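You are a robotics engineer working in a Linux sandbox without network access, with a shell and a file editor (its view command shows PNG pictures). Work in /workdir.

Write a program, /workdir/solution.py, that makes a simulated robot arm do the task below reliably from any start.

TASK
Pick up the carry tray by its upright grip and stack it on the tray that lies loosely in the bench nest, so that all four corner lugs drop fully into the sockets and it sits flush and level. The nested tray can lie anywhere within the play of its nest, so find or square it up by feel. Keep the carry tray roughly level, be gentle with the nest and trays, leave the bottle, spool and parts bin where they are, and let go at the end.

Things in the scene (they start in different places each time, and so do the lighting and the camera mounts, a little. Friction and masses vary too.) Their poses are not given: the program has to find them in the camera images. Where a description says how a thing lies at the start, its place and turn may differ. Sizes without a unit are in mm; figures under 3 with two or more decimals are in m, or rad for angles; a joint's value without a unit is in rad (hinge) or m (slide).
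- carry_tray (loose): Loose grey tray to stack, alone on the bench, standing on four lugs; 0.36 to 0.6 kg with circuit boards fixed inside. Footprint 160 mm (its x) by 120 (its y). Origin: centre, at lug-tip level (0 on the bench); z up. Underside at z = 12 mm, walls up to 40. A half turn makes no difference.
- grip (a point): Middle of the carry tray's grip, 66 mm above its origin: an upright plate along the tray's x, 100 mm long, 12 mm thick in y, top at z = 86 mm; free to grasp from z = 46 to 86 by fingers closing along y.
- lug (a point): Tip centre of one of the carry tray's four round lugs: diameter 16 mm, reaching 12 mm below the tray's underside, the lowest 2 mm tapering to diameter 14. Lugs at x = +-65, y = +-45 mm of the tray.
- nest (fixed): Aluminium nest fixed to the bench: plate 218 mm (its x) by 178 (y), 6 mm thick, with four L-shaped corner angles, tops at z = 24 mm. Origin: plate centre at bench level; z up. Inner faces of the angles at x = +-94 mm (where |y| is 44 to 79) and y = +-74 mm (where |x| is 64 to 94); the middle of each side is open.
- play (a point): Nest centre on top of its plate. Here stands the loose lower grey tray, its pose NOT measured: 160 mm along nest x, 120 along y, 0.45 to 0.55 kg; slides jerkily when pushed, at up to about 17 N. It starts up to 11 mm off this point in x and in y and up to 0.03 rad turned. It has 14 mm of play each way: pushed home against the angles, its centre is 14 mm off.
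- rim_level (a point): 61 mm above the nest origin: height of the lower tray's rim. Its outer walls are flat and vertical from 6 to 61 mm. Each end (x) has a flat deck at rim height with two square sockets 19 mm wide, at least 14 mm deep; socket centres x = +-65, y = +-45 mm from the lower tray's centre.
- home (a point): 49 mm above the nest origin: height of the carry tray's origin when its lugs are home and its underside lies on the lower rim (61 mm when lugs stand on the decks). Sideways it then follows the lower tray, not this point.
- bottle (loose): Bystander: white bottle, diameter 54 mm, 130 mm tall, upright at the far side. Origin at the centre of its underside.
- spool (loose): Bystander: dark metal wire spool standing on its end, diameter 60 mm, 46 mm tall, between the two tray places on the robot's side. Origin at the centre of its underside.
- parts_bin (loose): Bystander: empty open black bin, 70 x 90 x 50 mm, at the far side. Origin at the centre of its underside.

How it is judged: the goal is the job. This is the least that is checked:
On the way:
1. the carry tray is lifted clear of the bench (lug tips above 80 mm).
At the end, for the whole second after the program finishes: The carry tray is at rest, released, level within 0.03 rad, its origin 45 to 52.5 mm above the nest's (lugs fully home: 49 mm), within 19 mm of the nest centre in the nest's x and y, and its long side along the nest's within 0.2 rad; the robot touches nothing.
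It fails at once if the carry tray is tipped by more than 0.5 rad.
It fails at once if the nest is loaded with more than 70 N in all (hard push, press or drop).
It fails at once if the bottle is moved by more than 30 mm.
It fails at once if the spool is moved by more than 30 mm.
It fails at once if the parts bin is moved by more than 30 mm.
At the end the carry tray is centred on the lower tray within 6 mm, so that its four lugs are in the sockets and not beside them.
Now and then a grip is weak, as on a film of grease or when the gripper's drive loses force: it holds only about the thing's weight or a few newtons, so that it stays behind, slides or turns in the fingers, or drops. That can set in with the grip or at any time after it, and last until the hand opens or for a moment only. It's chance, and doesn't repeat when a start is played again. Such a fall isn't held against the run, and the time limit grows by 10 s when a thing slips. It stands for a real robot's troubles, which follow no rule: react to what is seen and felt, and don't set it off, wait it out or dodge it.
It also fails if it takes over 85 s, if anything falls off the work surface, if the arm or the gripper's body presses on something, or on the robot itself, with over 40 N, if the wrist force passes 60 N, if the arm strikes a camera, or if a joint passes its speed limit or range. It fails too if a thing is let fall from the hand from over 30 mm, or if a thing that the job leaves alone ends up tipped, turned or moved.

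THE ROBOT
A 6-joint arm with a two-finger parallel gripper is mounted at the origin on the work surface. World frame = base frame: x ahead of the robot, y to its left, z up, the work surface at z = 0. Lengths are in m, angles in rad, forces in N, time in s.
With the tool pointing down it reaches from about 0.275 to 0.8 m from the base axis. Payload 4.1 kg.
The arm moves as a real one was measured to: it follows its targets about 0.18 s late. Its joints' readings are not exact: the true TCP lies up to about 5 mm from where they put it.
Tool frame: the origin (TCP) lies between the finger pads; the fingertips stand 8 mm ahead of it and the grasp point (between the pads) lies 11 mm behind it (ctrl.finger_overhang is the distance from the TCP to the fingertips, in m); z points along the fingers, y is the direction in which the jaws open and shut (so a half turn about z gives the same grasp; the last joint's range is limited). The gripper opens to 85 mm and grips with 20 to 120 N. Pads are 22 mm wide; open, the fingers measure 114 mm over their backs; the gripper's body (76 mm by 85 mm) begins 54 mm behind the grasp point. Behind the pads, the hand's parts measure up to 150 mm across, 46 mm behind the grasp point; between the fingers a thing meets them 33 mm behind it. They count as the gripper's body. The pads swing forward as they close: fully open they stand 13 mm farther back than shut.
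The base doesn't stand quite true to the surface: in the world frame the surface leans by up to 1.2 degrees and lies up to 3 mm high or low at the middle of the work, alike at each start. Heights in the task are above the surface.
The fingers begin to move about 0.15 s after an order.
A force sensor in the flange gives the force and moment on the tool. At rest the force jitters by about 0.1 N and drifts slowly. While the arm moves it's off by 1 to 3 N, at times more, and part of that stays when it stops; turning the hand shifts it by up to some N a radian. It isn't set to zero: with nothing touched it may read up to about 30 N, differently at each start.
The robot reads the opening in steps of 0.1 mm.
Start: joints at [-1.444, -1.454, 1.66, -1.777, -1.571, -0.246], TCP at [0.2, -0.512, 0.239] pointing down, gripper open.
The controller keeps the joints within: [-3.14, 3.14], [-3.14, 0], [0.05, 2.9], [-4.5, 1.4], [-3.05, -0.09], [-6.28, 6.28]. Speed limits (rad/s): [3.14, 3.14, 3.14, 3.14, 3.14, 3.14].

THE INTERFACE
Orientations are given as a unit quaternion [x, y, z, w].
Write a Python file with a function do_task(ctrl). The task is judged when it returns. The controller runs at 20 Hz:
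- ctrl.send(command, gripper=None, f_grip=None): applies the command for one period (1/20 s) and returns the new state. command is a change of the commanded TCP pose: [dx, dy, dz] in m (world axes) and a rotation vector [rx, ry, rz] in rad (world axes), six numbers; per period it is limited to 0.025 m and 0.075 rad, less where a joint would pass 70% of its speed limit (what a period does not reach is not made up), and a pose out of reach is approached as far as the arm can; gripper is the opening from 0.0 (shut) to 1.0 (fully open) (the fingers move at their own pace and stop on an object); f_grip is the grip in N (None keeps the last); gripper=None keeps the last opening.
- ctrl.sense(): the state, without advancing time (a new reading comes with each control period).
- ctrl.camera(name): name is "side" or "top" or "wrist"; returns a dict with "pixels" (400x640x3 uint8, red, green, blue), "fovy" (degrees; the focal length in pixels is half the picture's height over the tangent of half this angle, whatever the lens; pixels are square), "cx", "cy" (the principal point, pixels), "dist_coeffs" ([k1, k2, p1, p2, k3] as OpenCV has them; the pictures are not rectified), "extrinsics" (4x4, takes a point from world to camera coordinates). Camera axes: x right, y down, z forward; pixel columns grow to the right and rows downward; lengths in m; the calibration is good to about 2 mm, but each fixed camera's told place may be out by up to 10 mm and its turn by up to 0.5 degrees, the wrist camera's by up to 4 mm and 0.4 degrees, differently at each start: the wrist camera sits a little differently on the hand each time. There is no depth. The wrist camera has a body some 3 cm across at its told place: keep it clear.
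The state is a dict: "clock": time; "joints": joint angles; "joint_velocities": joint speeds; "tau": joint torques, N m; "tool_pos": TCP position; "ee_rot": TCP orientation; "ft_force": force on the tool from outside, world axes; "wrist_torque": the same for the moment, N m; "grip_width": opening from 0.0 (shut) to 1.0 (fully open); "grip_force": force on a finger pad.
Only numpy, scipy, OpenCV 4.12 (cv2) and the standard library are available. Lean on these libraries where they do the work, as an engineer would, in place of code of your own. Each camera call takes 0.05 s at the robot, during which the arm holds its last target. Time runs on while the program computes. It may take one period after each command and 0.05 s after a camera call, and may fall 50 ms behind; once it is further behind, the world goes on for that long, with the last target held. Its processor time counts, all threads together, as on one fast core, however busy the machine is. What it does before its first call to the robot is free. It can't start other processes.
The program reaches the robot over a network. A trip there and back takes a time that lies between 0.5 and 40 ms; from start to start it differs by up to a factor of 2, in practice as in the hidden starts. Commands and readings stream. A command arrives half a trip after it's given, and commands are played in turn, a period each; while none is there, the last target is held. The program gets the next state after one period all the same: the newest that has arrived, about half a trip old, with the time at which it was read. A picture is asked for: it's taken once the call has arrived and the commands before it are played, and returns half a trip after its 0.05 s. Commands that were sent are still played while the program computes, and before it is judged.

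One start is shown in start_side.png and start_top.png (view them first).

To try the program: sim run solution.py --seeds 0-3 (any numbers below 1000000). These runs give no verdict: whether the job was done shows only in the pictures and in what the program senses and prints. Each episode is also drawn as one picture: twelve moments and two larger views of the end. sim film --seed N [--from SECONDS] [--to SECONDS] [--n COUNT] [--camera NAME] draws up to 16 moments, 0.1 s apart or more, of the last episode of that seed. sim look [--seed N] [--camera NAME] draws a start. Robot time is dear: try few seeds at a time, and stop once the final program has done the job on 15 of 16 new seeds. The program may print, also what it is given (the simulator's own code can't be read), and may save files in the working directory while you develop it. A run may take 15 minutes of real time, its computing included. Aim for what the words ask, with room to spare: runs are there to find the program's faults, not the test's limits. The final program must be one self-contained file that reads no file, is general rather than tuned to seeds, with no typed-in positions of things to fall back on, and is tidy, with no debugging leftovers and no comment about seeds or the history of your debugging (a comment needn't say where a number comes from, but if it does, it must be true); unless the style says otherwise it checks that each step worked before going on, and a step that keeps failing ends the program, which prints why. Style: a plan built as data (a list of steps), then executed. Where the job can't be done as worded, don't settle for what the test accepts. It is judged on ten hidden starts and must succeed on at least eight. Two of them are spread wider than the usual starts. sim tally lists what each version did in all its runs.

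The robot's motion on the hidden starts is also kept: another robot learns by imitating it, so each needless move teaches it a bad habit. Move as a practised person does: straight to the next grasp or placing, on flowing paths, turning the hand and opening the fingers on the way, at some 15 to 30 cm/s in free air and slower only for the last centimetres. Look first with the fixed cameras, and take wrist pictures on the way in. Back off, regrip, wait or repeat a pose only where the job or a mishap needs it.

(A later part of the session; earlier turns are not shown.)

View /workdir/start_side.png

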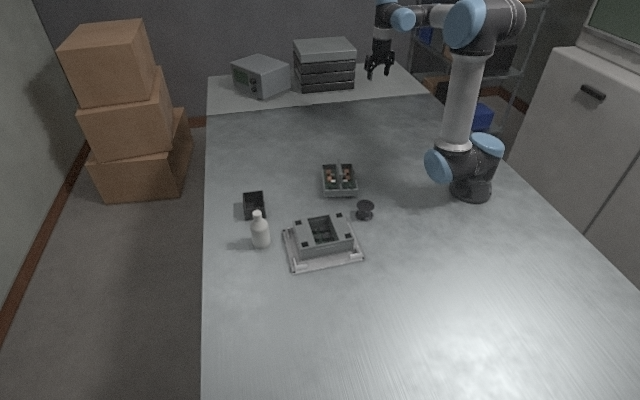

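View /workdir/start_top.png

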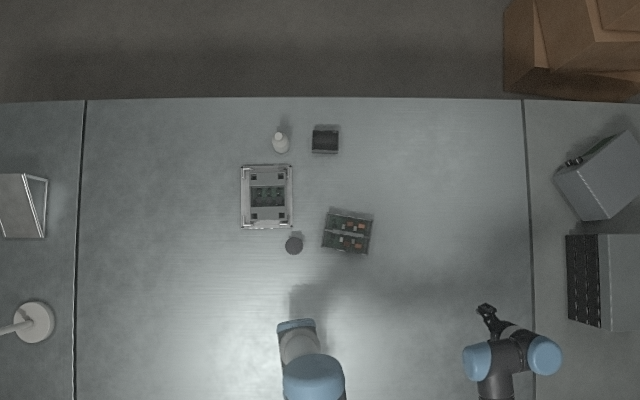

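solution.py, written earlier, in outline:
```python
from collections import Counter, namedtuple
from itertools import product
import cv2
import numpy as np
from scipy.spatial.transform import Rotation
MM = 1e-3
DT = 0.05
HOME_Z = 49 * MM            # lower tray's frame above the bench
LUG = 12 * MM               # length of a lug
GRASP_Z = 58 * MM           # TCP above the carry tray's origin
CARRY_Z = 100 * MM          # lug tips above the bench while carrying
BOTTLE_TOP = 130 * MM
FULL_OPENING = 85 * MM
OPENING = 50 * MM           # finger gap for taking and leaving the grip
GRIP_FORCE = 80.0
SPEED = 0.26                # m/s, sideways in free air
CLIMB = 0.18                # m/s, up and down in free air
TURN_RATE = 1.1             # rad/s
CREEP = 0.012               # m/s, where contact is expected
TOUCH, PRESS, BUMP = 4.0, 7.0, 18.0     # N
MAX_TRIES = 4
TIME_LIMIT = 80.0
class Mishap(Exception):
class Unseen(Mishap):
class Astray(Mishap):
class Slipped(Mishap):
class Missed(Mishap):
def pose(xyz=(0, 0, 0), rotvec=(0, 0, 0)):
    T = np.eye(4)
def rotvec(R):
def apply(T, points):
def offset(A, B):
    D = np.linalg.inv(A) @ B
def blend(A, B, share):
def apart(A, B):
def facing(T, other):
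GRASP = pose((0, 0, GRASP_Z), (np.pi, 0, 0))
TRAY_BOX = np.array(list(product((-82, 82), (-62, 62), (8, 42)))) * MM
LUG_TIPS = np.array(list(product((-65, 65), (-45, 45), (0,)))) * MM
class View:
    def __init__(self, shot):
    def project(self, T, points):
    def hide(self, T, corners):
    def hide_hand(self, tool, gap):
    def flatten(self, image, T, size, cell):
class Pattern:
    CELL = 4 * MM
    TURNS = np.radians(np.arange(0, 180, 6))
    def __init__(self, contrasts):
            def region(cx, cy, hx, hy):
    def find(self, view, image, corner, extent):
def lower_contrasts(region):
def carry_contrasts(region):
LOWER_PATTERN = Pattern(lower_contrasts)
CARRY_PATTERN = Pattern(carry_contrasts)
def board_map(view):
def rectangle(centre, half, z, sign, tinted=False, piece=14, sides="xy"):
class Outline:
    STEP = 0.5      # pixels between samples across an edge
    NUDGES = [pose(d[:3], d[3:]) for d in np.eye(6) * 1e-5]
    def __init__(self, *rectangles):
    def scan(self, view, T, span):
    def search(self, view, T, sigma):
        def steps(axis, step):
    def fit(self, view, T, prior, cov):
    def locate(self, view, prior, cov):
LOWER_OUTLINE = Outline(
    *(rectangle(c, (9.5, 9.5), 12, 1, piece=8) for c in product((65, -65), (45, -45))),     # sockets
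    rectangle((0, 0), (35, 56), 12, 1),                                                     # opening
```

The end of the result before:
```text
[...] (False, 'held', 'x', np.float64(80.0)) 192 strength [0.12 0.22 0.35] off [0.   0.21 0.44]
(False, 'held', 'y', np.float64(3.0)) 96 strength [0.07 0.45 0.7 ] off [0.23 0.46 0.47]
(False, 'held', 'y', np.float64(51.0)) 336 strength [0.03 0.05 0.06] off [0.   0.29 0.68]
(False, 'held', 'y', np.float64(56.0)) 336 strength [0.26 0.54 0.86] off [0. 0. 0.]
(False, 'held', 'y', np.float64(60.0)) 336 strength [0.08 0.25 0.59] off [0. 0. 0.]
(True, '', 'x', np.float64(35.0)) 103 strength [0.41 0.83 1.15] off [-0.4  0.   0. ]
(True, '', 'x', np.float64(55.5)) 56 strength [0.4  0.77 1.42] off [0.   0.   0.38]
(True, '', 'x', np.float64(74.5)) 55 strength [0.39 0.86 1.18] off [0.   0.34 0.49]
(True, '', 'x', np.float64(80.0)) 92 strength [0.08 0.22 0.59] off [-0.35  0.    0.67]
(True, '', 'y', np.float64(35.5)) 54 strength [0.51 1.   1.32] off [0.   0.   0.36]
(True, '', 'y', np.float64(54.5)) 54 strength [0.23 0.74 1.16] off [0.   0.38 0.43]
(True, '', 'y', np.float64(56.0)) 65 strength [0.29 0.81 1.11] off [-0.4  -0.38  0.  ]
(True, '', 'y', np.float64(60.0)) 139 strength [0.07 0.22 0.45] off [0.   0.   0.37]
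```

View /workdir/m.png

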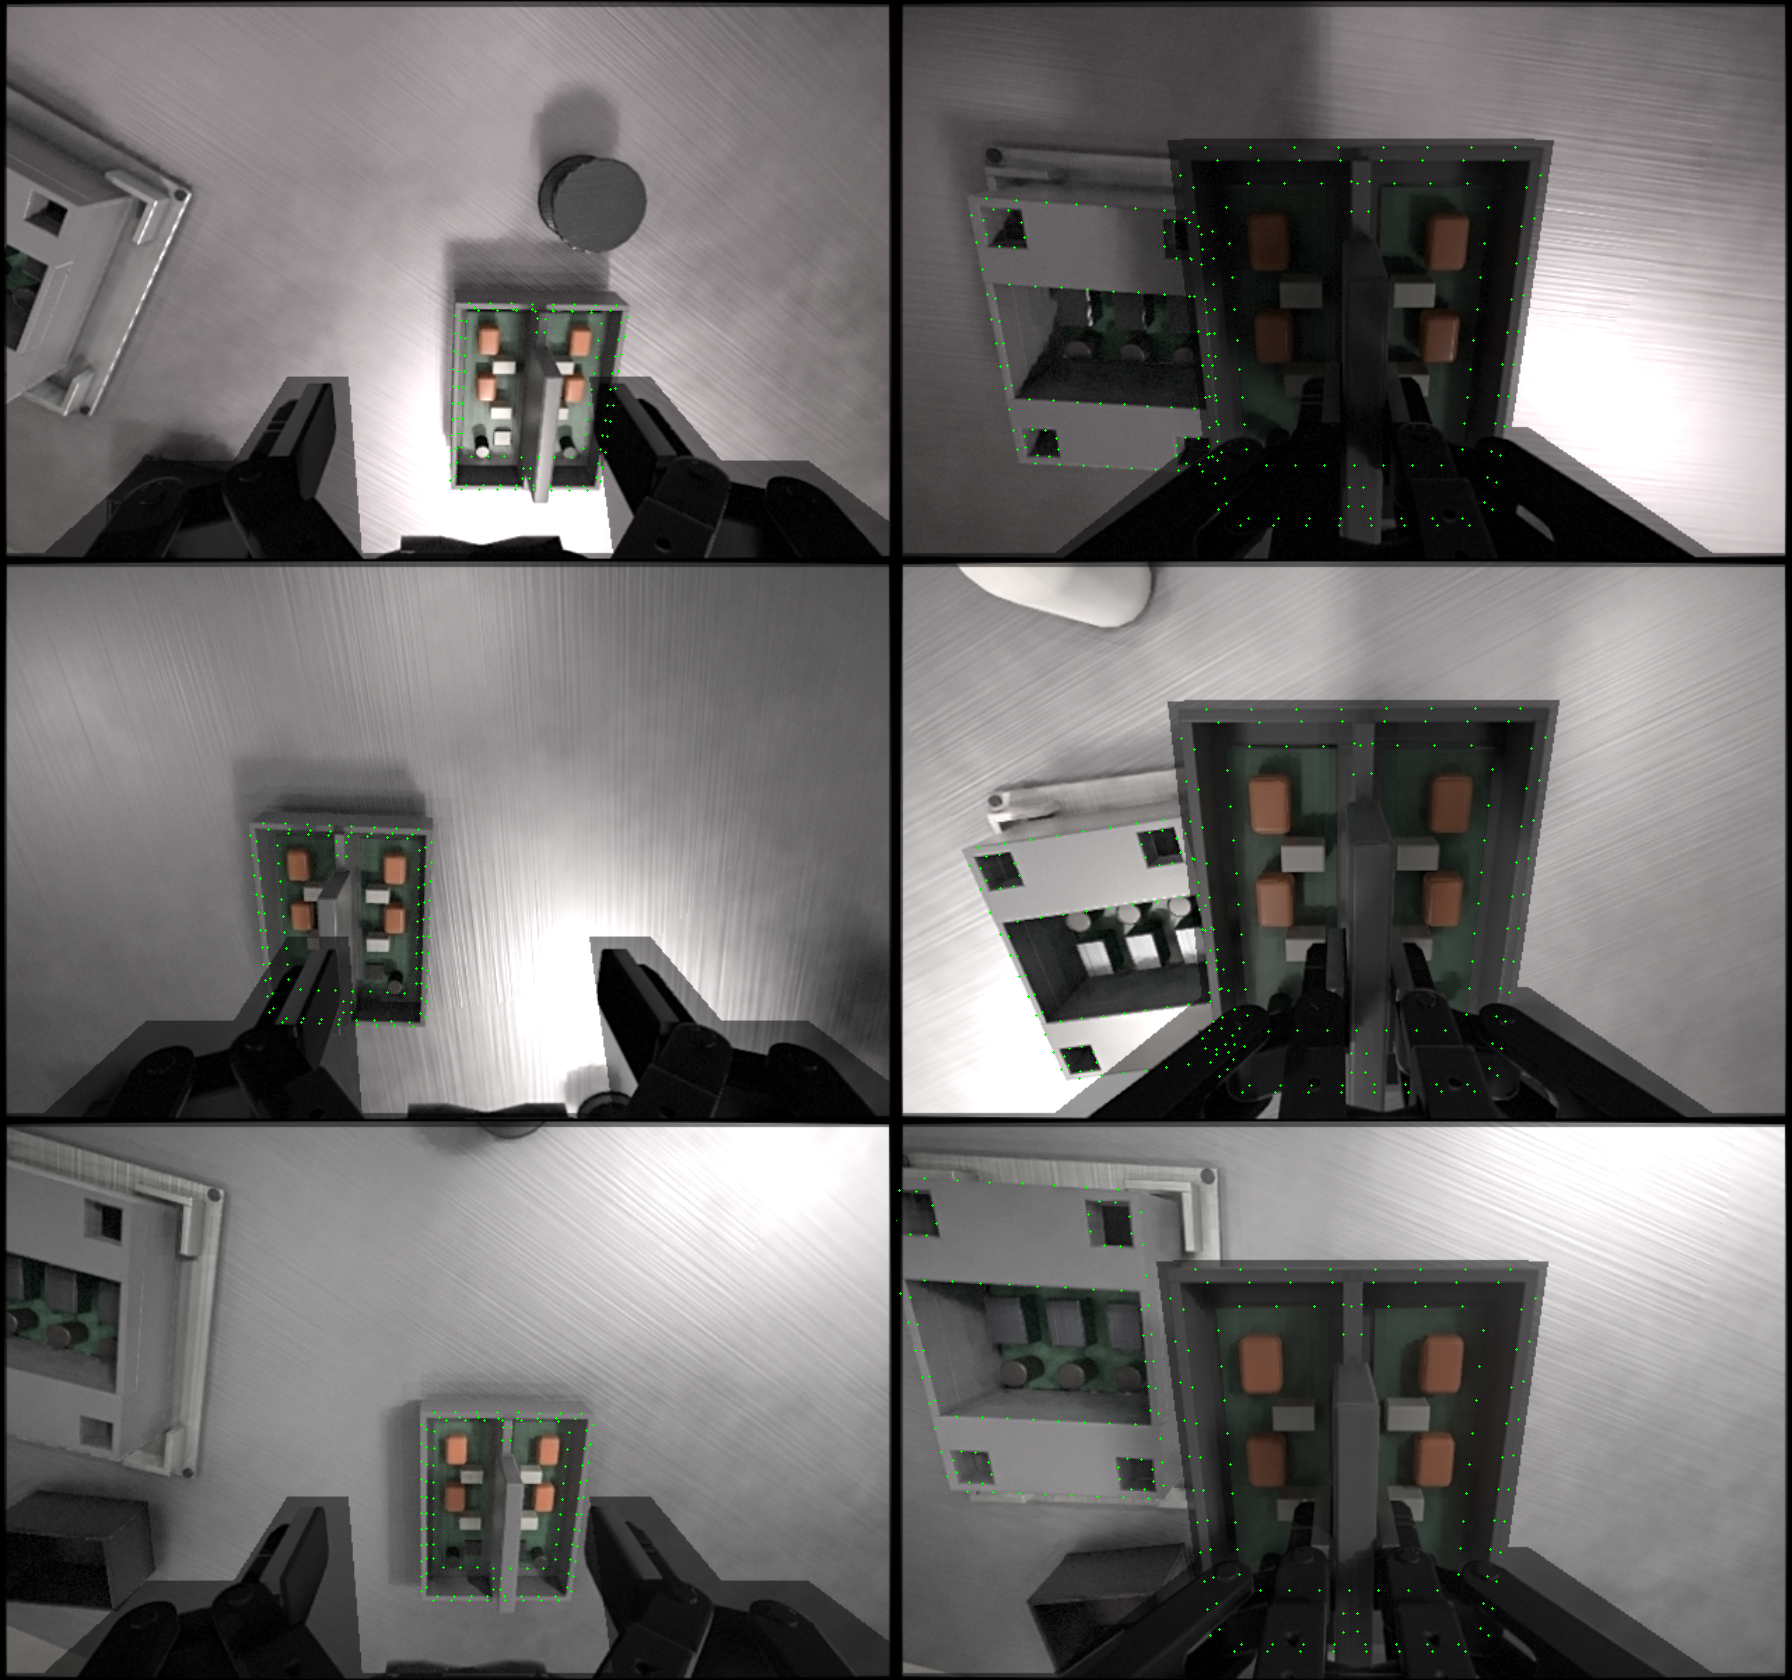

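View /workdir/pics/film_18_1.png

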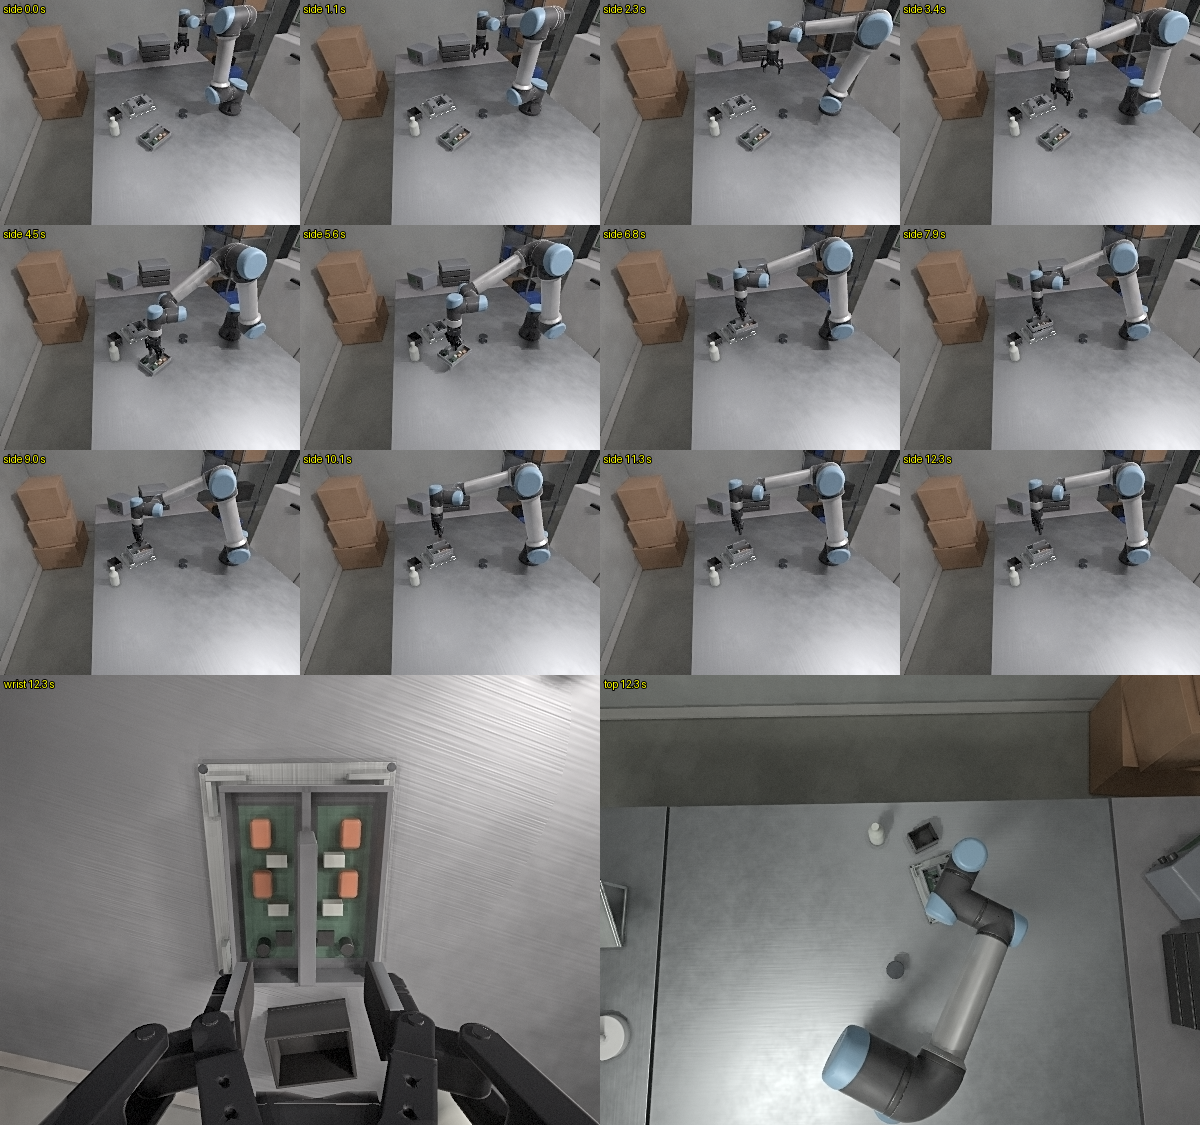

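```bash
cd /workdir; cat > lg.py <<'E'
import pickle,sys,numpy as np
np.set_printoptions(precision=1,suppress=True,linewidth=200)
d=pickle.load(open(f'data/r{sys.argv[1]}.pkl','rb'));a,b=map(float,sys.argv[2:4]);k=int(sys.argv[4]) if len(sys.argv)>4 else 1
prev=None
for i,(p,c,g,s) in enumerate(d['log']):
    if prev is not None and a<=s['clock']<=b and i%k==0:
        dt=s['clock']-prev['clock'];v=(s['tool_pos']-prev['tool_pos'])/max(dt,1e-3)*1e3
        print(f"{s['clock']:.2f} {p:7s}",'cmd',c[:3]*1e3,'p',s['tool_pos']*1e3,f'v={np.linalg.norm(v):.0f}','F',s['ft_force'],'M',s['wrist_torque']*10,f"w={s['grip_width']*85:.1f} gf={s['grip_force']:.0f}")
    prev=s
E
python3 lg.py 3171 3.7 9.8
```

```text
3.74 reach   cmd [-0.   0.1 -6.7] p [515.7  88.7 100.3] v=165 F [ 4.6 -0.7  1.2] M [ 0.5 -0.6  0.3] w=61.2 gf=0
3.79 reach   cmd [-0.   0.  -5.1] p [516.   89.8  92.3] v=162 F [ 4.5 -0.5  0.1] M [ 0.3 -0.4  0.2] w=53.8 gf=0
3.84 reach   cmd [-0.   0.  -3.4] p [516.2  90.5  84.7] v=153 F [ 4.1 -1.2 -0. ] M [ 0.3 -0.4  0.3] w=50.2 gf=0
3.89 reach   cmd [-0.   0.  -1.9] p [516.2  90.9  77.9] v=136 F [ 4.2 -0.9 -0.1] M [ 0.2 -0.4  0.2] w=50.1 gf=0
3.94 reach   cmd [-0.   0.1 -0.7] p [516.1  91.1  72.2] v=114 F [ 4.  -0.7  0.1] M [ 0.1 -0.4  0.2] w=50.1 gf=0
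3.99 reach   cmd [-0.   0.1 -0.2] p [516.1  91.3  67.8] v=88 F [ 4.5 -1.6 -0.3] M [ 0.1 -0.4  0.2] w=50.1 gf=0
4.04 grip    cmd [0. 0. 0.] p [516.   91.4  64.7] v=62 F [ 4.2 -1.8 -0.1] M [ 0.1 -0.3  0.2] w=50.1 gf=0
4.09 grip    cmd [0. 0. 0.] p [516.1  91.5  62.7] v=39 F [ 3.8 -1.2  0.5] M [ 0.1 -0.2  0.3] w=50.1 gf=0
4.14 grip    cmd [0. 0. 0.] p [516.   91.6  61.4] v=27 F [ 4.2 -1.4  0. ] M [ 0.1 -0.4  0.2] w=50.1 gf=0
4.19 grip    cmd [0. 0. 0.] p [516.   91.6  60.6] v=15 F [ 4.2 -1.   0. ] M [ 0.1 -0.5  0.2] w=46.5 gf=0
4.24 grip    cmd [0. 0. 0.] p [516.   91.7  60.2] v=9 F [ 4.3 -1.1  0.2] M [ 0.  -0.4  0.2] w=39.3 gf=0
4.29 grip    cmd [0. 0. 0.] p [516.   91.7  59.9] v=5 F [ 4.4 -1.3  0.3] M [ 0.1 -0.4  0.3] w=31.9 gf=0
4.34 grip    cmd [0. 0. 0.] p [516.   91.7  59.8] v=3 F [ 3.9 -1.3  0.3] M [ 0.  -0.4  0.2] w=24.4 gf=0
4.39 grip    cmd [0. 0. 0.] p [516.   91.7  59.7] v=2 F [ 3.9 -1.5  0.5] M [ 0.  -0.3  0.2] w=16.8 gf=0
4.44 grip    cmd [0. 0. 0.] p [516.2  91.7  59.8] v=3 F [ 4.6 -2.1  3.3] M [ 1.3 -0.4  0.3] w=10.9 gf=79
4.49 carry   cmd [0.  0.  0.2] p [516.2  91.7  59.8] v=1 F [ 3.8 -1.9  4.3] M [1.2 2.1 0.4] w=10.9 gf=79
4.54 carry   cmd [0.  0.  0.7] p [516.2  91.7  59.8] v=0 F [ 3.6 -1.6  3.9] M [1.4 2.1 0.5] w=10.9 gf=79
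4.59 carry   cmd [0.  0.  1.8] p [516.2  91.7  59.9] v=1 F [ 5.  -1.3  1.4] M [ 2.  -1.3  0.6] w=10.9 gf=79
4.64 carry   cmd [0.  0.  3.3] p [516.   91.7  60. ] v=4 F [ 3.9 -0.9 -3.5] M [ 1.1 -0.9  0. ] w=10.9 gf=78
4.69 carry   cmd [0. 0. 5.] p [515.7  91.7  60.5] v=12 F [ 3.9 -1.2 -5.1] M [ 0.2 -0.1  0.2] w=10.9 gf=78
4.74 carry   cmd [0.  0.  6.5] p [515.6  91.7  62. ] v=30 F [ 4.  -1.1 -5.6] M [ 0.2 -0.3  0.2] w=10.9 gf=78
4.79 carry   cmd [0.  0.  7.6] p [515.6  91.7  64.7] v=54 F [ 4.2 -1.3 -5.8] M [ 0.2 -0.3  0.2] w=10.9 gf=78
4.84 carry   cmd [0.  0.  8.1] p [515.6  91.7  68.6] v=79 F [ 4.  -0.9 -6.3] M [ 0.1 -0.3  0.3] w=10.9 gf=78
4.89 carry   cmd [0.  0.  8.3] p [515.7  91.7  73.8] v=104 F [ 4.  -0.5 -5.9] M [ 0.1 -0.4  0.1] w=10.9 gf=78
4.94 carry   cmd [0.  0.  8.3] p [515.8  91.7  80.1] v=125 F [ 3.4 -1.3 -5.9] M [ 0.1 -0.3  0.2] w=10.9 gf=78
4.99 carry   cmd [ 0.1 -0.2  8.3] p [515.9  91.7  87.1] v=141 F [ 3.6 -1.4 -5.5] M [ 0.1 -0.4  0.2] w=10.9 gf=78
5.11 carry   cmd [ 0.4 -1.1  8.3] p [516.2  91.6 104.3] v=147 F [ 4.3 -2.2 -3.5] M [ 0.1 -0.6  0.2] w=10.9 gf=78
5.16 carry   cmd [ 0.9 -2.7  8.1] p [516.2  91.5 109.8] v=109 F [ 4.3 -1.5 -5.2] M [ 0.5 -0.4  0.2] w=10.9 gf=78
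5.21 carry   cmd [ 1.7 -4.9  7.5] p [516.2  91.1 115.2] v=109 F [ 3.4 -1.2 -5.9] M [1.  0.1 0.2] w=10.9 gf=78
5.26 carry   cmd [ 2.5 -7.3  6.4] p [516.5  89.9 121.4] v=127 F [ 4.3 -1.2 -5.3] M [1.6 0.2 0.2] w=10.9 gf=78
5.31 carry   cmd [ 3.2 -9.5  4.9] p [517.4  87.6 128.2] v=144 F [ 4.3 -0.5 -5.2] M [2.1 0.2 0.2] w=10.9 gf=78
5.36 carry   cmd [  3.8 -11.1   3.3] p [518.9  83.5 134.9] v=160 F [ 4.1  0.2 -4.1] M [2.5 0.3 0.3] w=10.9 gf=78
5.41 carry   cmd [  4.1 -12.    1.8] p [521.   77.7 141.1] v=176 F [ 3.7 -0.  -3.9] M [2.3 0.3 0.3] w=10.9 gf=78
5.46 carry   cmd [  4.2 -12.2   0.7] p [523.7  70.  146.5] v=194 F [ 3.6  0.2 -3.7] M [2.1 0.3 0.2] w=10.9 gf=78
5.51 carry   cmd [  4.2 -12.2   0.1] p [526.9  60.9 150.6] v=211 F [ 3.7 -0.4 -4.8] M [1.6 0.1 0.2] w=10.9 gf=78
5.62 carry   cmd [  4.2 -12.2  -0. ] p [535.1  37.1 155.9] v=220 F [ 4.9 -3.4 -4. ] M [-3.6 -1.8  0.1] w=10.9 gf=78
5.67 carry   cmd [  4.2 -12.2  -0. ] p [537.6  29.3 156.9] v=165 F [ 4.1 -1.1 -3.7] M [ 0.6 -0.1  0.3] w=10.9 gf=78
5.72 carry   cmd [  4.2 -12.2  -0. ] p [540.2  21.3 157.4] v=169 F [ 3.1 -0.4 -3.2] M [2.2 0.4 0.2] w=10.9 gf=78
5.78 carry   cmd [  4.2 -12.2  -0. ] p [543.4  12.1 157.8] v=195 F [ 4.2 -0.7 -4.6] M [1.8 0.2 0.2] w=11.0 gf=74
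5.83 carry   cmd [  4.2 -12.2  -0. ] p [547.    1.8 158.1] v=218 F [ 4.1 -0.7 -3.2] M [ 1.  -0.2  0.2] w=11.4 gf=36
5.88 carry   cmd [  4.2 -12.2  -0. ] p [550.8  -9.2 158.1] v=233 F [ 3.2  0.2 -5. ] M [ 0.4 -0.4  0.1] w=10.7 gf=81
5.92 carry   cmd [  4.2 -12.2  -0. ] p [554.8 -20.7 158.2] v=243 F [ 2.9 -0.1 -4.7] M [ 0.4 -0.3  0.2] w=10.7 gf=81
5.97 carry   cmd [  4.2 -12.2  -0. ] p [558.8 -32.5 158.2] v=249 F [ 4.3 -0.4 -4.8] M [ 0.2 -0.4  0.1] w=10.7 gf=81
6.03 carry   cmd [  4.2 -12.2  -0. ] p [562.9 -44.5 158.2] v=253 F [ 3.1 -1.5 -5.1] M [ 0.1 -0.4  0.2] w=10.7 gf=81
6.14 carry   cmd [  4.1 -12.2   0.4] p [572.  -71.4 158.1] v=243 F [ 4.7 -4.6 -4.6] M [-4.3 -2.   0.2] w=10.7 gf=81
6.19 carry   cmd [  4.1 -12.2   0.3] p [574.7 -79.7 158. ] v=175 F [ 3.9 -1.7 -4.5] M [ 0.2 -0.3  0.1] w=10.7 gf=81
6.24 carry   cmd [  4.1 -12.2   0.3] p [577.5 -88.  158.1] v=175 F [ 2.7 -0.2 -4.3] M [1.4 0.1 0.2] w=10.7 gf=81
6.29 carry   cmd [  4.1 -12.2   0.2] p [580.7 -97.4 158.3] v=199 F [ 3.3 -0.2 -4.7] M [ 1.2 -0.1  0.1] w=10.7 gf=81
6.34 carry   cmd [  4.1 -12.2   0.2] p [ 584.3 -107.8  158.6] v=220 F [ 3.3 -0.8 -5.2] M [ 0.8 -0.1  0.1] w=10.7 gf=81
6.39 carry   cmd [  4.1 -12.2   0.2] p [ 588.2 -118.9  158.8] v=235 F [ 3.7 -0.6 -5.3] M [ 0.4 -0.2  0.1] w=10.7 gf=81
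6.44 carry   cmd [  4.1 -12.2   0.1] p [ 592.1 -130.4  159. ] v=244 F [ 3.7 -1.1 -5.2] M [ 0.3 -0.3  0.1] w=10.7 gf=81
6.49 carry   cmd [  4.1 -12.2   0.1] p [ 596.2 -142.3  159.2] v=250 F [ 3.6 -1.6 -4.7] M [ 0.  -0.3  0.1] w=10.7 gf=81
6.61 carry   cmd [  3.8 -10.5   1.3] p [ 605.2 -169.   159.6] v=242 F [ 5.  -3.6 -3.8] M [-4.4 -1.9  0.1] w=10.7 gf=81
6.72 carry   cmd [  3.8 -10.7   1.2] p [ 610.9 -186.6  160. ] v=159 F [ 4.6 -2.6 -4.9] M [-2.8 -1.2  0.1] w=10.7 gf=81
6.78 carry   cmd [  3.9 -11.    1. ] p [ 612.7 -192.1  160.4] v=116 F [ 3.7 -0.5 -4.7] M [0.9 0.2 0.1] w=10.7 gf=81
6.83 carry   cmd [  3.9 -11.2   0.7] p [ 614.9 -198.2  160.9] v=130 F [ 2.9 -0.5 -5.4] M [1.8 0.5 0.2] w=10.7 gf=81
6.88 carry   cmd [  3.9 -11.1  -0. ] p [ 617.8 -205.9  161.7] v=164 F [ 3.2 -0.6 -5. ] M [1.4 0.3 0.1] w=10.7 gf=81
6.92 carry   cmd [  3.6 -10.4  -1.2] p [ 621.  -214.8  162.5] v=191 F [ 3.7 -0.9 -4.6] M [ 1. -0.  0.] w=10.7 gf=81
7.04 carry   cmd [ 3.1 -8.9 -2.7] p [ 628.9 -237.1  163. ] v=202 F [ 4.5 -4.4 -4.9] M [-3.7 -1.7  0.1] w=10.7 gf=81
7.09 carry   cmd [ 2.4 -6.8 -4.3] p [ 631.2 -244.1  162.6] v=147 F [ 4.3 -1.6 -4.3] M [-0.5 -0.2  0.1] w=10.7 gf=81
7.14 carry   cmd [ 1.6 -4.5 -5.4] p [ 633.5 -250.6  161.7] v=139 F [ 4.1 -1.2 -4.8] M [ 0.1 -0.2  0.1] w=10.7 gf=81
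7.19 carry   cmd [ 0.9 -2.4 -5.5] p [ 635.8 -257.1  159.8] v=145 F [ 3.8 -2.1 -4. ] M [-0.9 -0.7 -0. ] w=10.7 gf=81
7.24 carry   cmd [ 0.4 -0.9 -4.6] p [ 637.9 -263.1  156.6] v=141 F [ 4.5 -2.4 -4.3] M [-1.6 -0.7  0.1] w=10.7 gf=81
7.29 carry   cmd [ 0.1 -0.1 -3.2] p [ 639.5 -268.   152.6] v=131 F [ 3.5 -2.9 -4.6] M [-1.7 -0.9  0.2] w=10.7 gf=81
7.34 carry   cmd [-0.   0.1 -1.7] p [ 640.7 -271.6  148.2] v=116 F [ 4.  -2.9 -4.5] M [-1.7 -0.8  0.1] w=10.7 gf=81
7.39 carry   cmd [-0.   0.1 -0.6] p [ 641.5 -273.9  144.1] v=95 F [ 3.5 -2.3 -5.3] M [-1.2 -0.6 -0. ] w=10.7 gf=81
7.44 carry   cmd [-0.   0.1 -0.1] p [ 642.  -275.3  140.7] v=75 F [ 3.5 -2.1 -5.4] M [-0.9 -0.5  0.1] w=10.7 gf=81
7.49 seat    cmd [ 0.   0.  -0.6] p [ 642.2 -276.1  138.2] v=53 F [ 4.  -2.2 -5.2] M [-0.5 -0.5  0. ] w=10.7 gf=81
7.54 seat    cmd [ 0.   0.  -0.6] p [ 642.4 -276.5  136.5] v=34 F [ 4.1 -1.8 -4.8] M [-0.4 -0.4  0.1] w=10.7 gf=81
7.59 seat    cmd [ 0.   0.  -0.6] p [ 642.6 -276.8  135.4] v=23 F [ 3.8 -2.1 -4.6] M [-0.2 -0.5  0.2] w=10.7 gf=81
7.64 seat    cmd [ 0.   0.  -0.6] p [ 642.6 -276.9  134.6] v=18 F [ 3.6 -1.9 -4.7] M [-0.2 -0.3  0.1] w=10.7 gf=81
7.69 seat    cmd [ 0.   0.  -0.6] p [ 642.7 -277.   133.8] v=15 F [ 3.6 -1.7 -4.6] M [-0.1 -0.4  0.2] w=10.7 gf=81
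7.74 seat    cmd [ 0.   0.  -0.6] p [ 642.7 -277.1  133.1] v=14 F [ 3.7 -1.9 -4.6] M [-0.1 -0.3  0.1] w=10.7 gf=81
7.79 seat    cmd [ 0.   0.  -0.6] p [ 642.7 -277.1  132.5] v=13 F [ 3.5 -1.7 -4.7] M [-0.1 -0.3  0. ] w=10.7 gf=81
7.84 seat    cmd [ 0.   0.  -0.6] p [ 642.7 -277.1  131.8] v=13 F [ 3.6 -1.8 -4.6] M [-0.2 -0.4  0.1] w=10.7 gf=81
7.89 seat    cmd [ 0.   0.  -0.6] p [ 642.7 -277.1  131.2] v=12 F [ 3.6 -1.7 -4.5] M [-0.1 -0.3  0.1] w=10.7 gf=81
7.94 seat    cmd [ 0.   0.  -0.6] p [ 642.7 -277.1  130.6] v=12 F [ 3.6 -1.8 -4.3] M [-0.  -0.3  0.1] w=10.7 gf=81
7.99 seat    cmd [ 0.   0.  -0.6] p [ 642.7 -277.1  130. ] v=12 F [ 3.5 -1.6 -4.5] M [-0.1 -0.3  0. ] w=10.7 gf=81
8.04 seat    cmd [ 0.   0.  -0.6] p [ 642.7 -277.1  129.4] v=12 F [ 3.7 -1.6 -4.3] M [-0.1 -0.4  0.1] w=10.7 gf=81
8.09 seat    cmd [ 0.   0.  -0.6] p [ 642.8 -277.1  128.8] v=12 F [ 3.7 -1.8 -4.3] M [-0.1 -0.3  0.1] w=10.7 gf=81
8.14 seat    cmd [ 0.   0.  -0.6] p [ 642.8 -277.1  128.2] v=12 F [ 3.5 -1.8 -4.4] M [-0.2 -0.3  0.1] w=10.7 gf=81
8.19 seat    cmd [ 0.   0.  -0.6] p [ 642.8 -277.1  127.6] v=12 F [ 3.6 -2.3 -4.7] M [-0.2 -0.4  0.2] w=10.7 gf=81
8.24 seat    cmd [ 0.   0.  -0.6] p [ 642.8 -277.1  127. ] v=12 F [ 3.6 -1.9 -4.8] M [-0.1 -0.4  0. ] w=10.7 gf=81
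8.29 seat    cmd [ 0.   0.  -0.6] p [ 642.8 -277.1  126.4] v=12 F [ 3.7 -1.7 -4.5] M [-0.  -0.3  0.1] w=10.7 gf=81
8.34 seat    cmd [ 0.   0.  -0.6] p [ 642.8 -277.1  125.8] v=12 F [ 3.7 -2.1 -4.5] M [-0.2 -0.3  0.2] w=10.7 gf=81
8.39 seat    cmd [ 0.   0.  -0.6] p [ 642.7 -277.1  125.2] v=12 F [ 3.6 -2.2 -4.3] M [-0.1 -0.4  0.1] w=10.7 gf=81
8.44 seat    cmd [ 0.   0.  -0.6] p [ 642.7 -277.1  124.6] v=12 F [ 3.8 -1.7 -4.5] M [-0.2 -0.3  0.1] w=10.7 gf=81
8.49 seat    cmd [ 0.   0.  -0.6] p [ 642.7 -277.1  124. ] v=12 F [ 3.5 -1.8 -4.9] M [-0.2 -0.4  0.1] w=10.7 gf=81
8.54 seat    cmd [ 0.   0.  -0.6] p [ 642.7 -277.1  123.4] v=12 F [ 3.6 -1.9 -4.7] M [-0.1 -0.4  0.1] w=10.7 gf=81
8.59 seat    cmd [ 0.   0.  -0.6] p [ 642.7 -277.1  122.8] v=12 F [ 3.9 -1.6 -4.8] M [-0.2 -0.4  0. ] w=10.7 gf=81
8.64 seat    cmd [ 0.   0.  -0.6] p [ 642.7 -277.1  122.2] v=12 F [ 3.5 -1.5 -4.6] M [-0.1 -0.4  0.1] w=10.7 gf=81
8.69 seat    cmd [ 0.   0.  -0.6] p [ 642.8 -277.1  121.6] v=12 F [ 3.7 -1.5 -4.5] M [-0.1 -0.4  0. ] w=10.7 gf=81
8.74 seat    cmd [ 0.   0.  -0.6] p [ 642.7 -277.1  121. ] v=12 F [ 3.6 -1.3 -4.6] M [-0.1 -0.4  0.1] w=10.7 gf=81
8.79 seat    cmd [ 0.   0.  -0.6] p [ 642.8 -277.1  120.4] v=12 F [ 3.7 -1.4 -4.5] M [-0.  -0.4  0. ] w=10.7 gf=81
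8.84 seat    cmd [ 0.   0.  -0.6] p [ 642.7 -277.1  119.8] v=12 F [ 3.4 -1.5 -4.7] M [-0.1 -0.3  0.1] w=10.7 gf=81
8.89 seat    cmd [ 0.   0.  -0.6] p [ 642.7 -277.1  119.2] v=12 F [ 3.8 -1.5 -4.7] M [-0.1 -0.3  0.1] w=10.7 gf=81
8.94 seat    cmd [ 0.   0.  -0.6] p [ 642.7 -277.1  118.6] v=12 F [ 3.8 -1.6 -4.6] M [-0.  -0.3  0.1] w=10.7 gf=81
8.99 seat    cmd [ 0.   0.  -0.6] p [ 642.7 -277.1  118. ] v=12 F [ 4.  -1.6 -4.5] M [-0.1 -0.3  0.1] w=10.7 gf=81
9.04 seat    cmd [ 0.   0.  -0.6] p [ 642.8 -277.1  117.5] v=10 F [2.6 0.1 0.9] M [ 1.3  1.9 -0.3] w=10.7 gf=82
9.09 seat    cmd [0.  0.  1.3] p [ 643.  -277.2  117.3] v=5 F [1.1 0.5 6.4] M [ 2.9  6.4 -0.3] w=10.7 gf=83
9.14 seat    cmd [-0.  0.  0.] p [ 643.1 -277.3  117.3] v=3 F [0.6 0.4 7.9] M [ 3.6  7.9 -0.3] w=10.7 gf=83
9.19 seat    cmd [-0.  0.  0.] p [ 643.1 -277.3  117.3] v=1 F [1.1 0.  6.5] M [ 2.8  6.6 -0.3] w=10.7 gf=83
9.24 seat    cmd [-0.  0.  0.] p [ 643.1 -277.3  117.4] v=0 F [ 1.8 -0.3  5.2] M [ 1.8  4.7 -0.2] w=10.7 gf=83
9.29 release cmd [0. 0. 0.] p [ 643.1 -277.3  117.4] v=0 F [ 2.6 -0.6  4.3] M [ 0.9  2.9 -0.3] w=10.7 gf=83
9.34 release cmd [0. 0. 0.] p [ 643.1 -277.3  117.4] v=0 F [ 3.  -0.9  3.5] M [ 0.2  1.5 -0.3] w=10.7 gf=83
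9.39 release cmd [0. 0. 0.] p [ 643.1 -277.3  117.4] v=0 F [ 3.5 -1.   3.2] M [-0.2  0.8 -0.3] w=10.7 gf=83
9.44 release cmd [0. 0. 0.] p [ 643.  -277.3  117.2] v=4 F [ 3.4 -1.4  0.1] M [ 0.2 -0.2  0.1] w=14.3 gf=0
9.49 release cmd [0. 0. 0.] p [ 642.9 -277.2  117.1] v=3 F [ 3.5 -1.6  0.3] M [-0.  -0.3  0.1] w=21.5 gf=0
9.54 release cmd [0. 0. 0.] p [ 642.9 -277.2  117. ] v=1 F [ 3.4 -1.5  0.3] M [-0.1 -0.3  0.1] w=28.9 gf=0
9.59 release cmd [-0.   0.   0.2] p [ 642.9 -277.2  117. ] v=0 F [ 3.4 -1.7  0.7] M [-0.  -0.4  0.1] w=36.4 gf=0
9.64 release cmd [-0.   0.   1.1] p [ 642.9 -277.2  117. ] v=0 F [ 3.4 -1.4  0.5] M [ 0.  -0.3  0.1] w=43.9 gf=0
9.69 release cmd [-0.   0.   2.7] p [ 642.9 -277.2  117.2] v=2 F [ 3.5 -1.6  0.4] M [-0.1 -0.3  0.1] w=49.6 gf=0
9.74 release cmd [-0.  0.  5.] p [ 642.9 -277.2  117.6] v=9 F [ 3.7 -1.8  0.1] M [-0.1 -0.3  0.1] w=49.9 gf=0
9.79 release cmd [-0.   0.1  7.5] p [ 642.8 -277.2  118.7] v=23 F [ 3.5 -1.4 -0.4] M [-0.1 -0.4  0.1] w=50.1 gf=0
```

```bash
cd /workdir; cat > t5.py <<'E'
import pickle,glob,time
from solution import *
PROFILE=[(27,z) for z in range(10,81,10)]+[(13,z) for z in (112,120,127)]
def outline_score(view,P):
    eye=np.linalg.inv(view.extrinsics)[:3,3]
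    ray=P.mean((0,1))-eye
    ray=P-eye;side=np.cross(ray,(0,0,1));side/=np.linalg.norm(side,axis=-1,keepdims=True)
    log=np.log(view.grey)
    def at(Q): return cv2.remap(log,np.float32(view.project(np.eye(4),Q)),None,cv2.INTER_LINEAR,borderMode=cv2.BORDER_REPLICATE)
    out=[]
    for s in (1,-1):
        out.append(np.mean([np.tanh(abs(at(P+s*side*(r-3)*MM+(0,0,z*MM))-at(P+s*side*(r+4)*MM+(0,0,z*MM)))/.15) for r,z in PROFILE],0))
    return out
def top_score(view,P):
    log=np.log(view.grey)
    def at(Q): return cv2.remap(log,np.float32(view.project(np.eye(4),Q)),None,cv2.INTER_LINEAR,borderMode=cv2.BORDER_REPLICATE)
    return at(P+(0,0,.1))
L=[]
for f in sorted(glob.glob('data/g*.pkl')):
    d=pickle.load(open(f,'rb'));t=time.process_time()
    v=View(d['side']);vt=View(d['top'])
    X,Y=np.meshgrid(np.arange(.5,.92,.008),np.arange(-.4,.4,.008));X,Y=np.meshgrid(np.arange(.5,.92,.004),np.arange(-.4,.4,.01));P=np.dstack([X,Y,0*X])
    a,b=outline_score(v,P);S=np.minimum(a,b)
    j,i=np.unravel_index(S.argmax(),S.shape);S2=S.copy();S2[np.hypot(X-X[j,i],Y-Y[j,i])<.08]=0;j2,i2=np.unravel_index(S2.argmax(),S.shape)
    print(P[j,i].round(3),S.max().round(2),P[j2,i2].round(3),S2.max().round(2),time.process_time()-t)
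    im=np.uint8(np.clip(v.grey,0,255));it=np.uint8(np.clip(vt.grey,0,255))
    for vv,ii in((v,im),(vt,it)): cv2.line(ii,*np.int32(vv.project(np.eye(4),np.array([P[j,i],P[j,i]+(0,0,.13)]))),0)
    L.append(cv2.resize(np.vstack([im[150:300,190:420],it[90:220,210:440]]),None,fx=2,fy=2))
cv2.imwrite('m.png',np.vstack([np.hstack(L[i:i+4]) for i in range(0,12,4)]))
E
python3 t5.py
```

View /workdir/m.png

```text
[0.796 0.06  0.   ] 0.99 [0.564 0.19  0.   ] 0.78 0.044682012000000215
[0.848 0.06  0.   ] 0.99 [0.656 0.25  0.   ] 0.73 0.02962806100000015
[0.824 0.09  0.   ] 0.96 [0.52 0.12 0.  ] 0.72 0.0368443249999999
[ 0.776 -0.07   0.   ] 0.77 [0.644 0.21  0.   ] 0.75 0.030482719999999963
[0.512 0.34  0.   ] 0.79 [ 0.816 -0.03   0.   ] 0.73 0.028179223999999836
[0.8  0.06 0.  ] 0.99 [0.572 0.19  0.   ] 0.93 0.03446754699999999
[0.568 0.21  0.   ] 0.84 [ 0.804 -0.02   0.   ] 0.81 0.03398705599999996
[0.816 0.07  0.   ] 0.83 [0.628 0.21  0.   ] 0.72 0.02838920300000014
[ 0.78 -0.07  0.  ] 0.74 [0.636 0.25  0.   ] 0.65 0.03478832700000001
[0.836 0.09  0.   ] 0.91 [0.652 0.29  0.   ] 0.64 0.03527096000000007
[0.824 0.11  0.   ] 0.67 [ 0.792 -0.13   0.   ] 0.62 0.02904886300000009
[0.712 0.18  0.   ] 0.69 [ 0.78 -0.04  0.  ] 0.68 0.030435132999999892
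```

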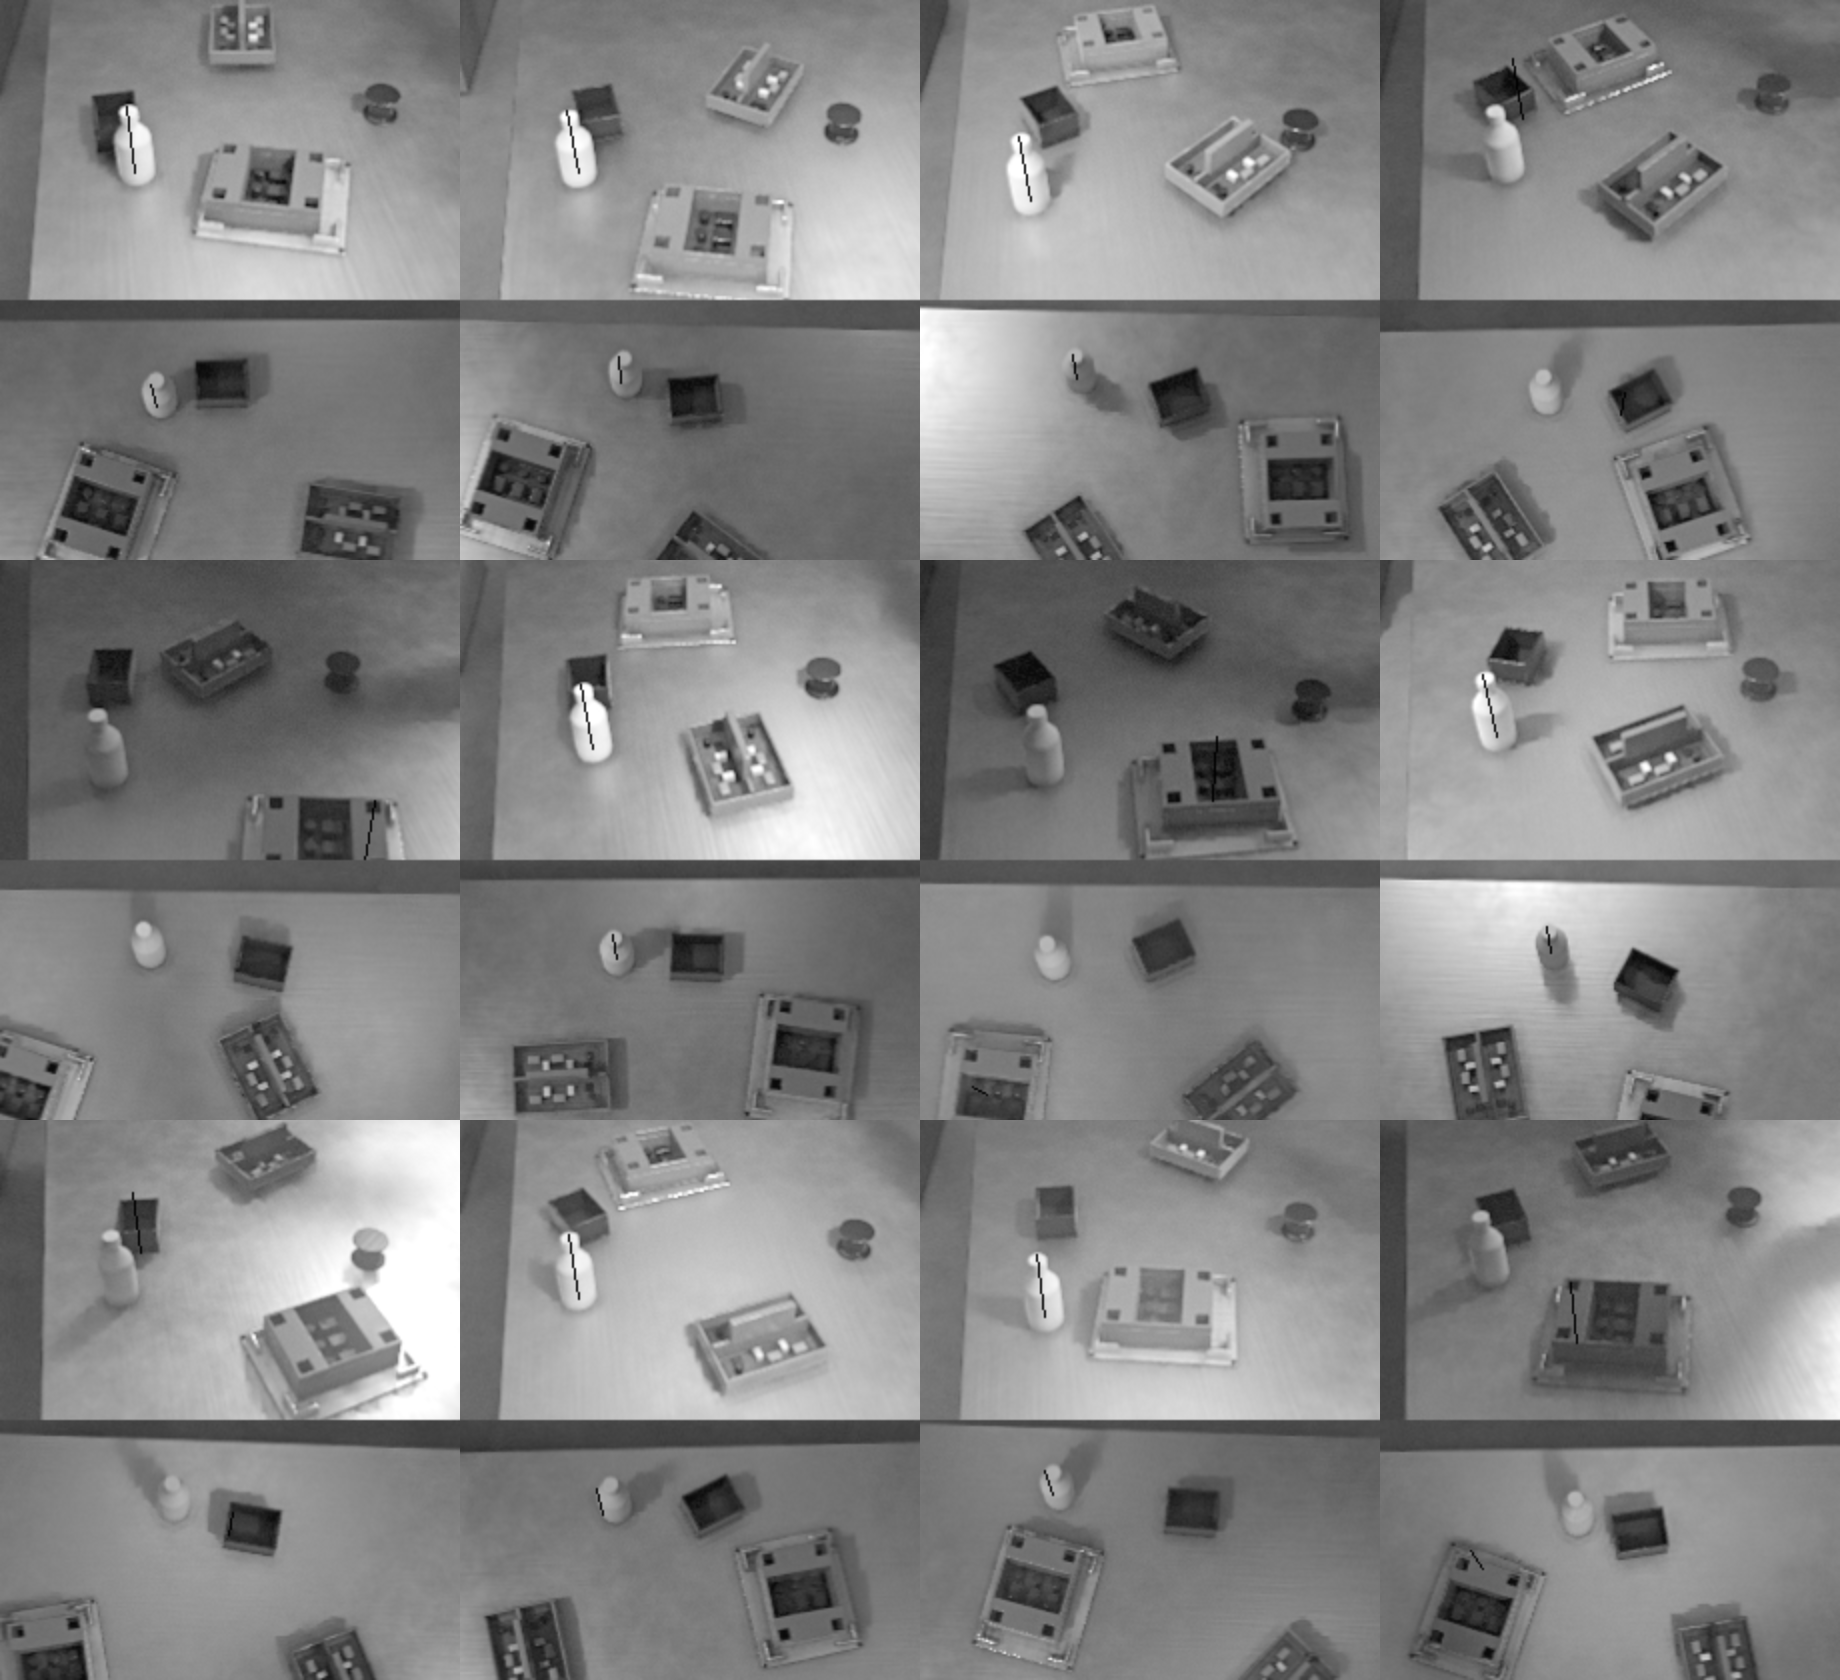

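```bash
cd /workdir; cat > t5.py <<'E'
import pickle,glob,time
from solution import *
L=[]
for f in sorted(glob.glob('data/g*.pkl')):
    d=pickle.load(open(f,'rb'))
    v=View(d['side']);vt=View(d['top'])
    corner, extent = (0.22, -0.56), (0.68, 1.12)
    lo=LOWER_PATTERN.find(vt, np.log(vt.grey), (*corner, HOME_Z + LUG), extent);ca=CARRY_PATTERN.find(vt, board_map(vt), (*corner, 22 * MM), extent)
    t=time.process_time()
    cell=.004;size=(170,280);S=0;parts=[]
    for w in (v,vt):
        plan=w.flatten(np.uint8(np.clip(np.log(w.grey)*80-200,0,255)),pose((*corner,.08)),size,cell)
        s=np.clip(cv2.GaussianBlur(np.float32(plan),None,2.)-cv2.medianBlur(plan,35),0,None)/80
        s=cv2.dilate(s,np.ones((7,7)));parts.append(s)
    S=sum(parts)
    X,Y=np.meshgrid(corner[0]+np.arange(170)*cell,corner[1]+np.arange(280)*cell)
    for p,r in((lo,.125),(ca,.095)): S[np.hypot(X-p[0],Y-p[1])<r]=0
    S[X<.45]=0
    S=cv2.GaussianBlur(S,None,2)
    j,i=np.unravel_index(S.argmax(),S.shape);S2=S.copy();S2[np.hypot(X-X[j,i],Y-Y[j,i])<.08]=0;j2,i2=np.unravel_index(S2.argmax(),S.shape)
    P=np.dstack([X,Y,0*X])
    print(P[j,i].round(3),S.max().round(2),[p[j,i].round(2) for p in parts],P[j2,i2].round(3),S2.max().round(2),round(time.process_time()-t,3),np.round(lo,2),np.round(ca,2))
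E
python3 t5.py
```

```text
[0.792 0.064 0.   ] 0.83 [np.float32(0.43), np.float32(0.41)] [0.78  0.144 0.   ] 0.32 0.006 [0.61 0.15 2.81 0.92] [ 0.58 -0.26  1.41  0.64]
[0.848 0.064 0.   ] 0.88 [np.float32(0.53), np.float32(0.36)] [0.84  0.144 0.   ] 0.44 0.007 [0.66 0.23 2.87 0.83] [ 0.53 -0.1   0.94  0.66]
[0.836 0.092 0.   ] 0.46 [np.float32(0.38), np.float32(0.09)] [0.832 0.012 0.   ] 0.33 0.006 [ 0.64 -0.29  0.05  0.79] [0.52 0.08 0.61 0.67]
[0.8  0.06 0.  ] 0.74 [np.float32(0.48), np.float32(0.27)] [ 0.816 -0.02   0.   ] 0.53 0.006 [ 0.61 -0.16  0.28  0.74] [0.58 0.16 0.57 0.72]
[0.816 0.104 0.   ] 0.7 [np.float32(0.36), np.float32(0.35)] [ 0.756 -0.024  0.   ] 0.37 0.006 [0.56 0.31 2.84 0.81] [ 0.62 -0.11  0.45  0.7 ]
[0.796 0.068 0.   ] 0.92 [np.float32(0.58), np.float32(0.35)] [0.792 0.148 0.   ] 0.39 0.007 [ 0.62 -0.25  2.98  0.82] [0.59 0.16 1.61 0.7 ]
[0.788 0.104 0.   ] 0.62 [np.float32(0.38), np.float32(0.26)] [ 0.6   -0.112  0.   ] 0.2 0.006 [0.56 0.19 3.03 0.62] [ 0.58 -0.22  2.26  0.49]
[0.824 0.02  0.   ] 0.44 [np.float32(0.41), np.float32(0.04)] [0.824 0.1   0.   ] 0.36 0.006 [ 0.49 -0.14  2.94  0.86] [0.59 0.17 0.22 0.56]
[ 0.828 -0.032  0.   ] 0.29 [np.float32(0.28), np.float32(0.03)] [ 0.548 -0.148  0.   ] 0.21 0.007 [0.54 0.22 0.16 0.95] [ 0.52 -0.26  0.39  0.66]
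[0.836 0.08  0.   ] 0.66 [np.float32(0.36), np.float32(0.3)] [0.832 0.16  0.   ] 0.21 0.006 [ 0.68 -0.24  0.16  0.84] [0.59 0.22 0.21 0.64]
[0.816 0.108 0.   ] 0.69 [np.float32(0.39), np.float32(0.3)] [ 0.524 -0.176  0.   ] 0.34 0.007 [0.65 0.13 2.89 0.62] [ 0.5  -0.29  2.39  0.59]
[0.808 0.008 0.   ] 0.48 [np.float32(0.33), np.float32(0.15)] [ 0.56  -0.128  0.   ] 0.33 0.005 [0.63 0.18 2.82 0.84] [ 0.54 -0.23  0.18  0.59]
```

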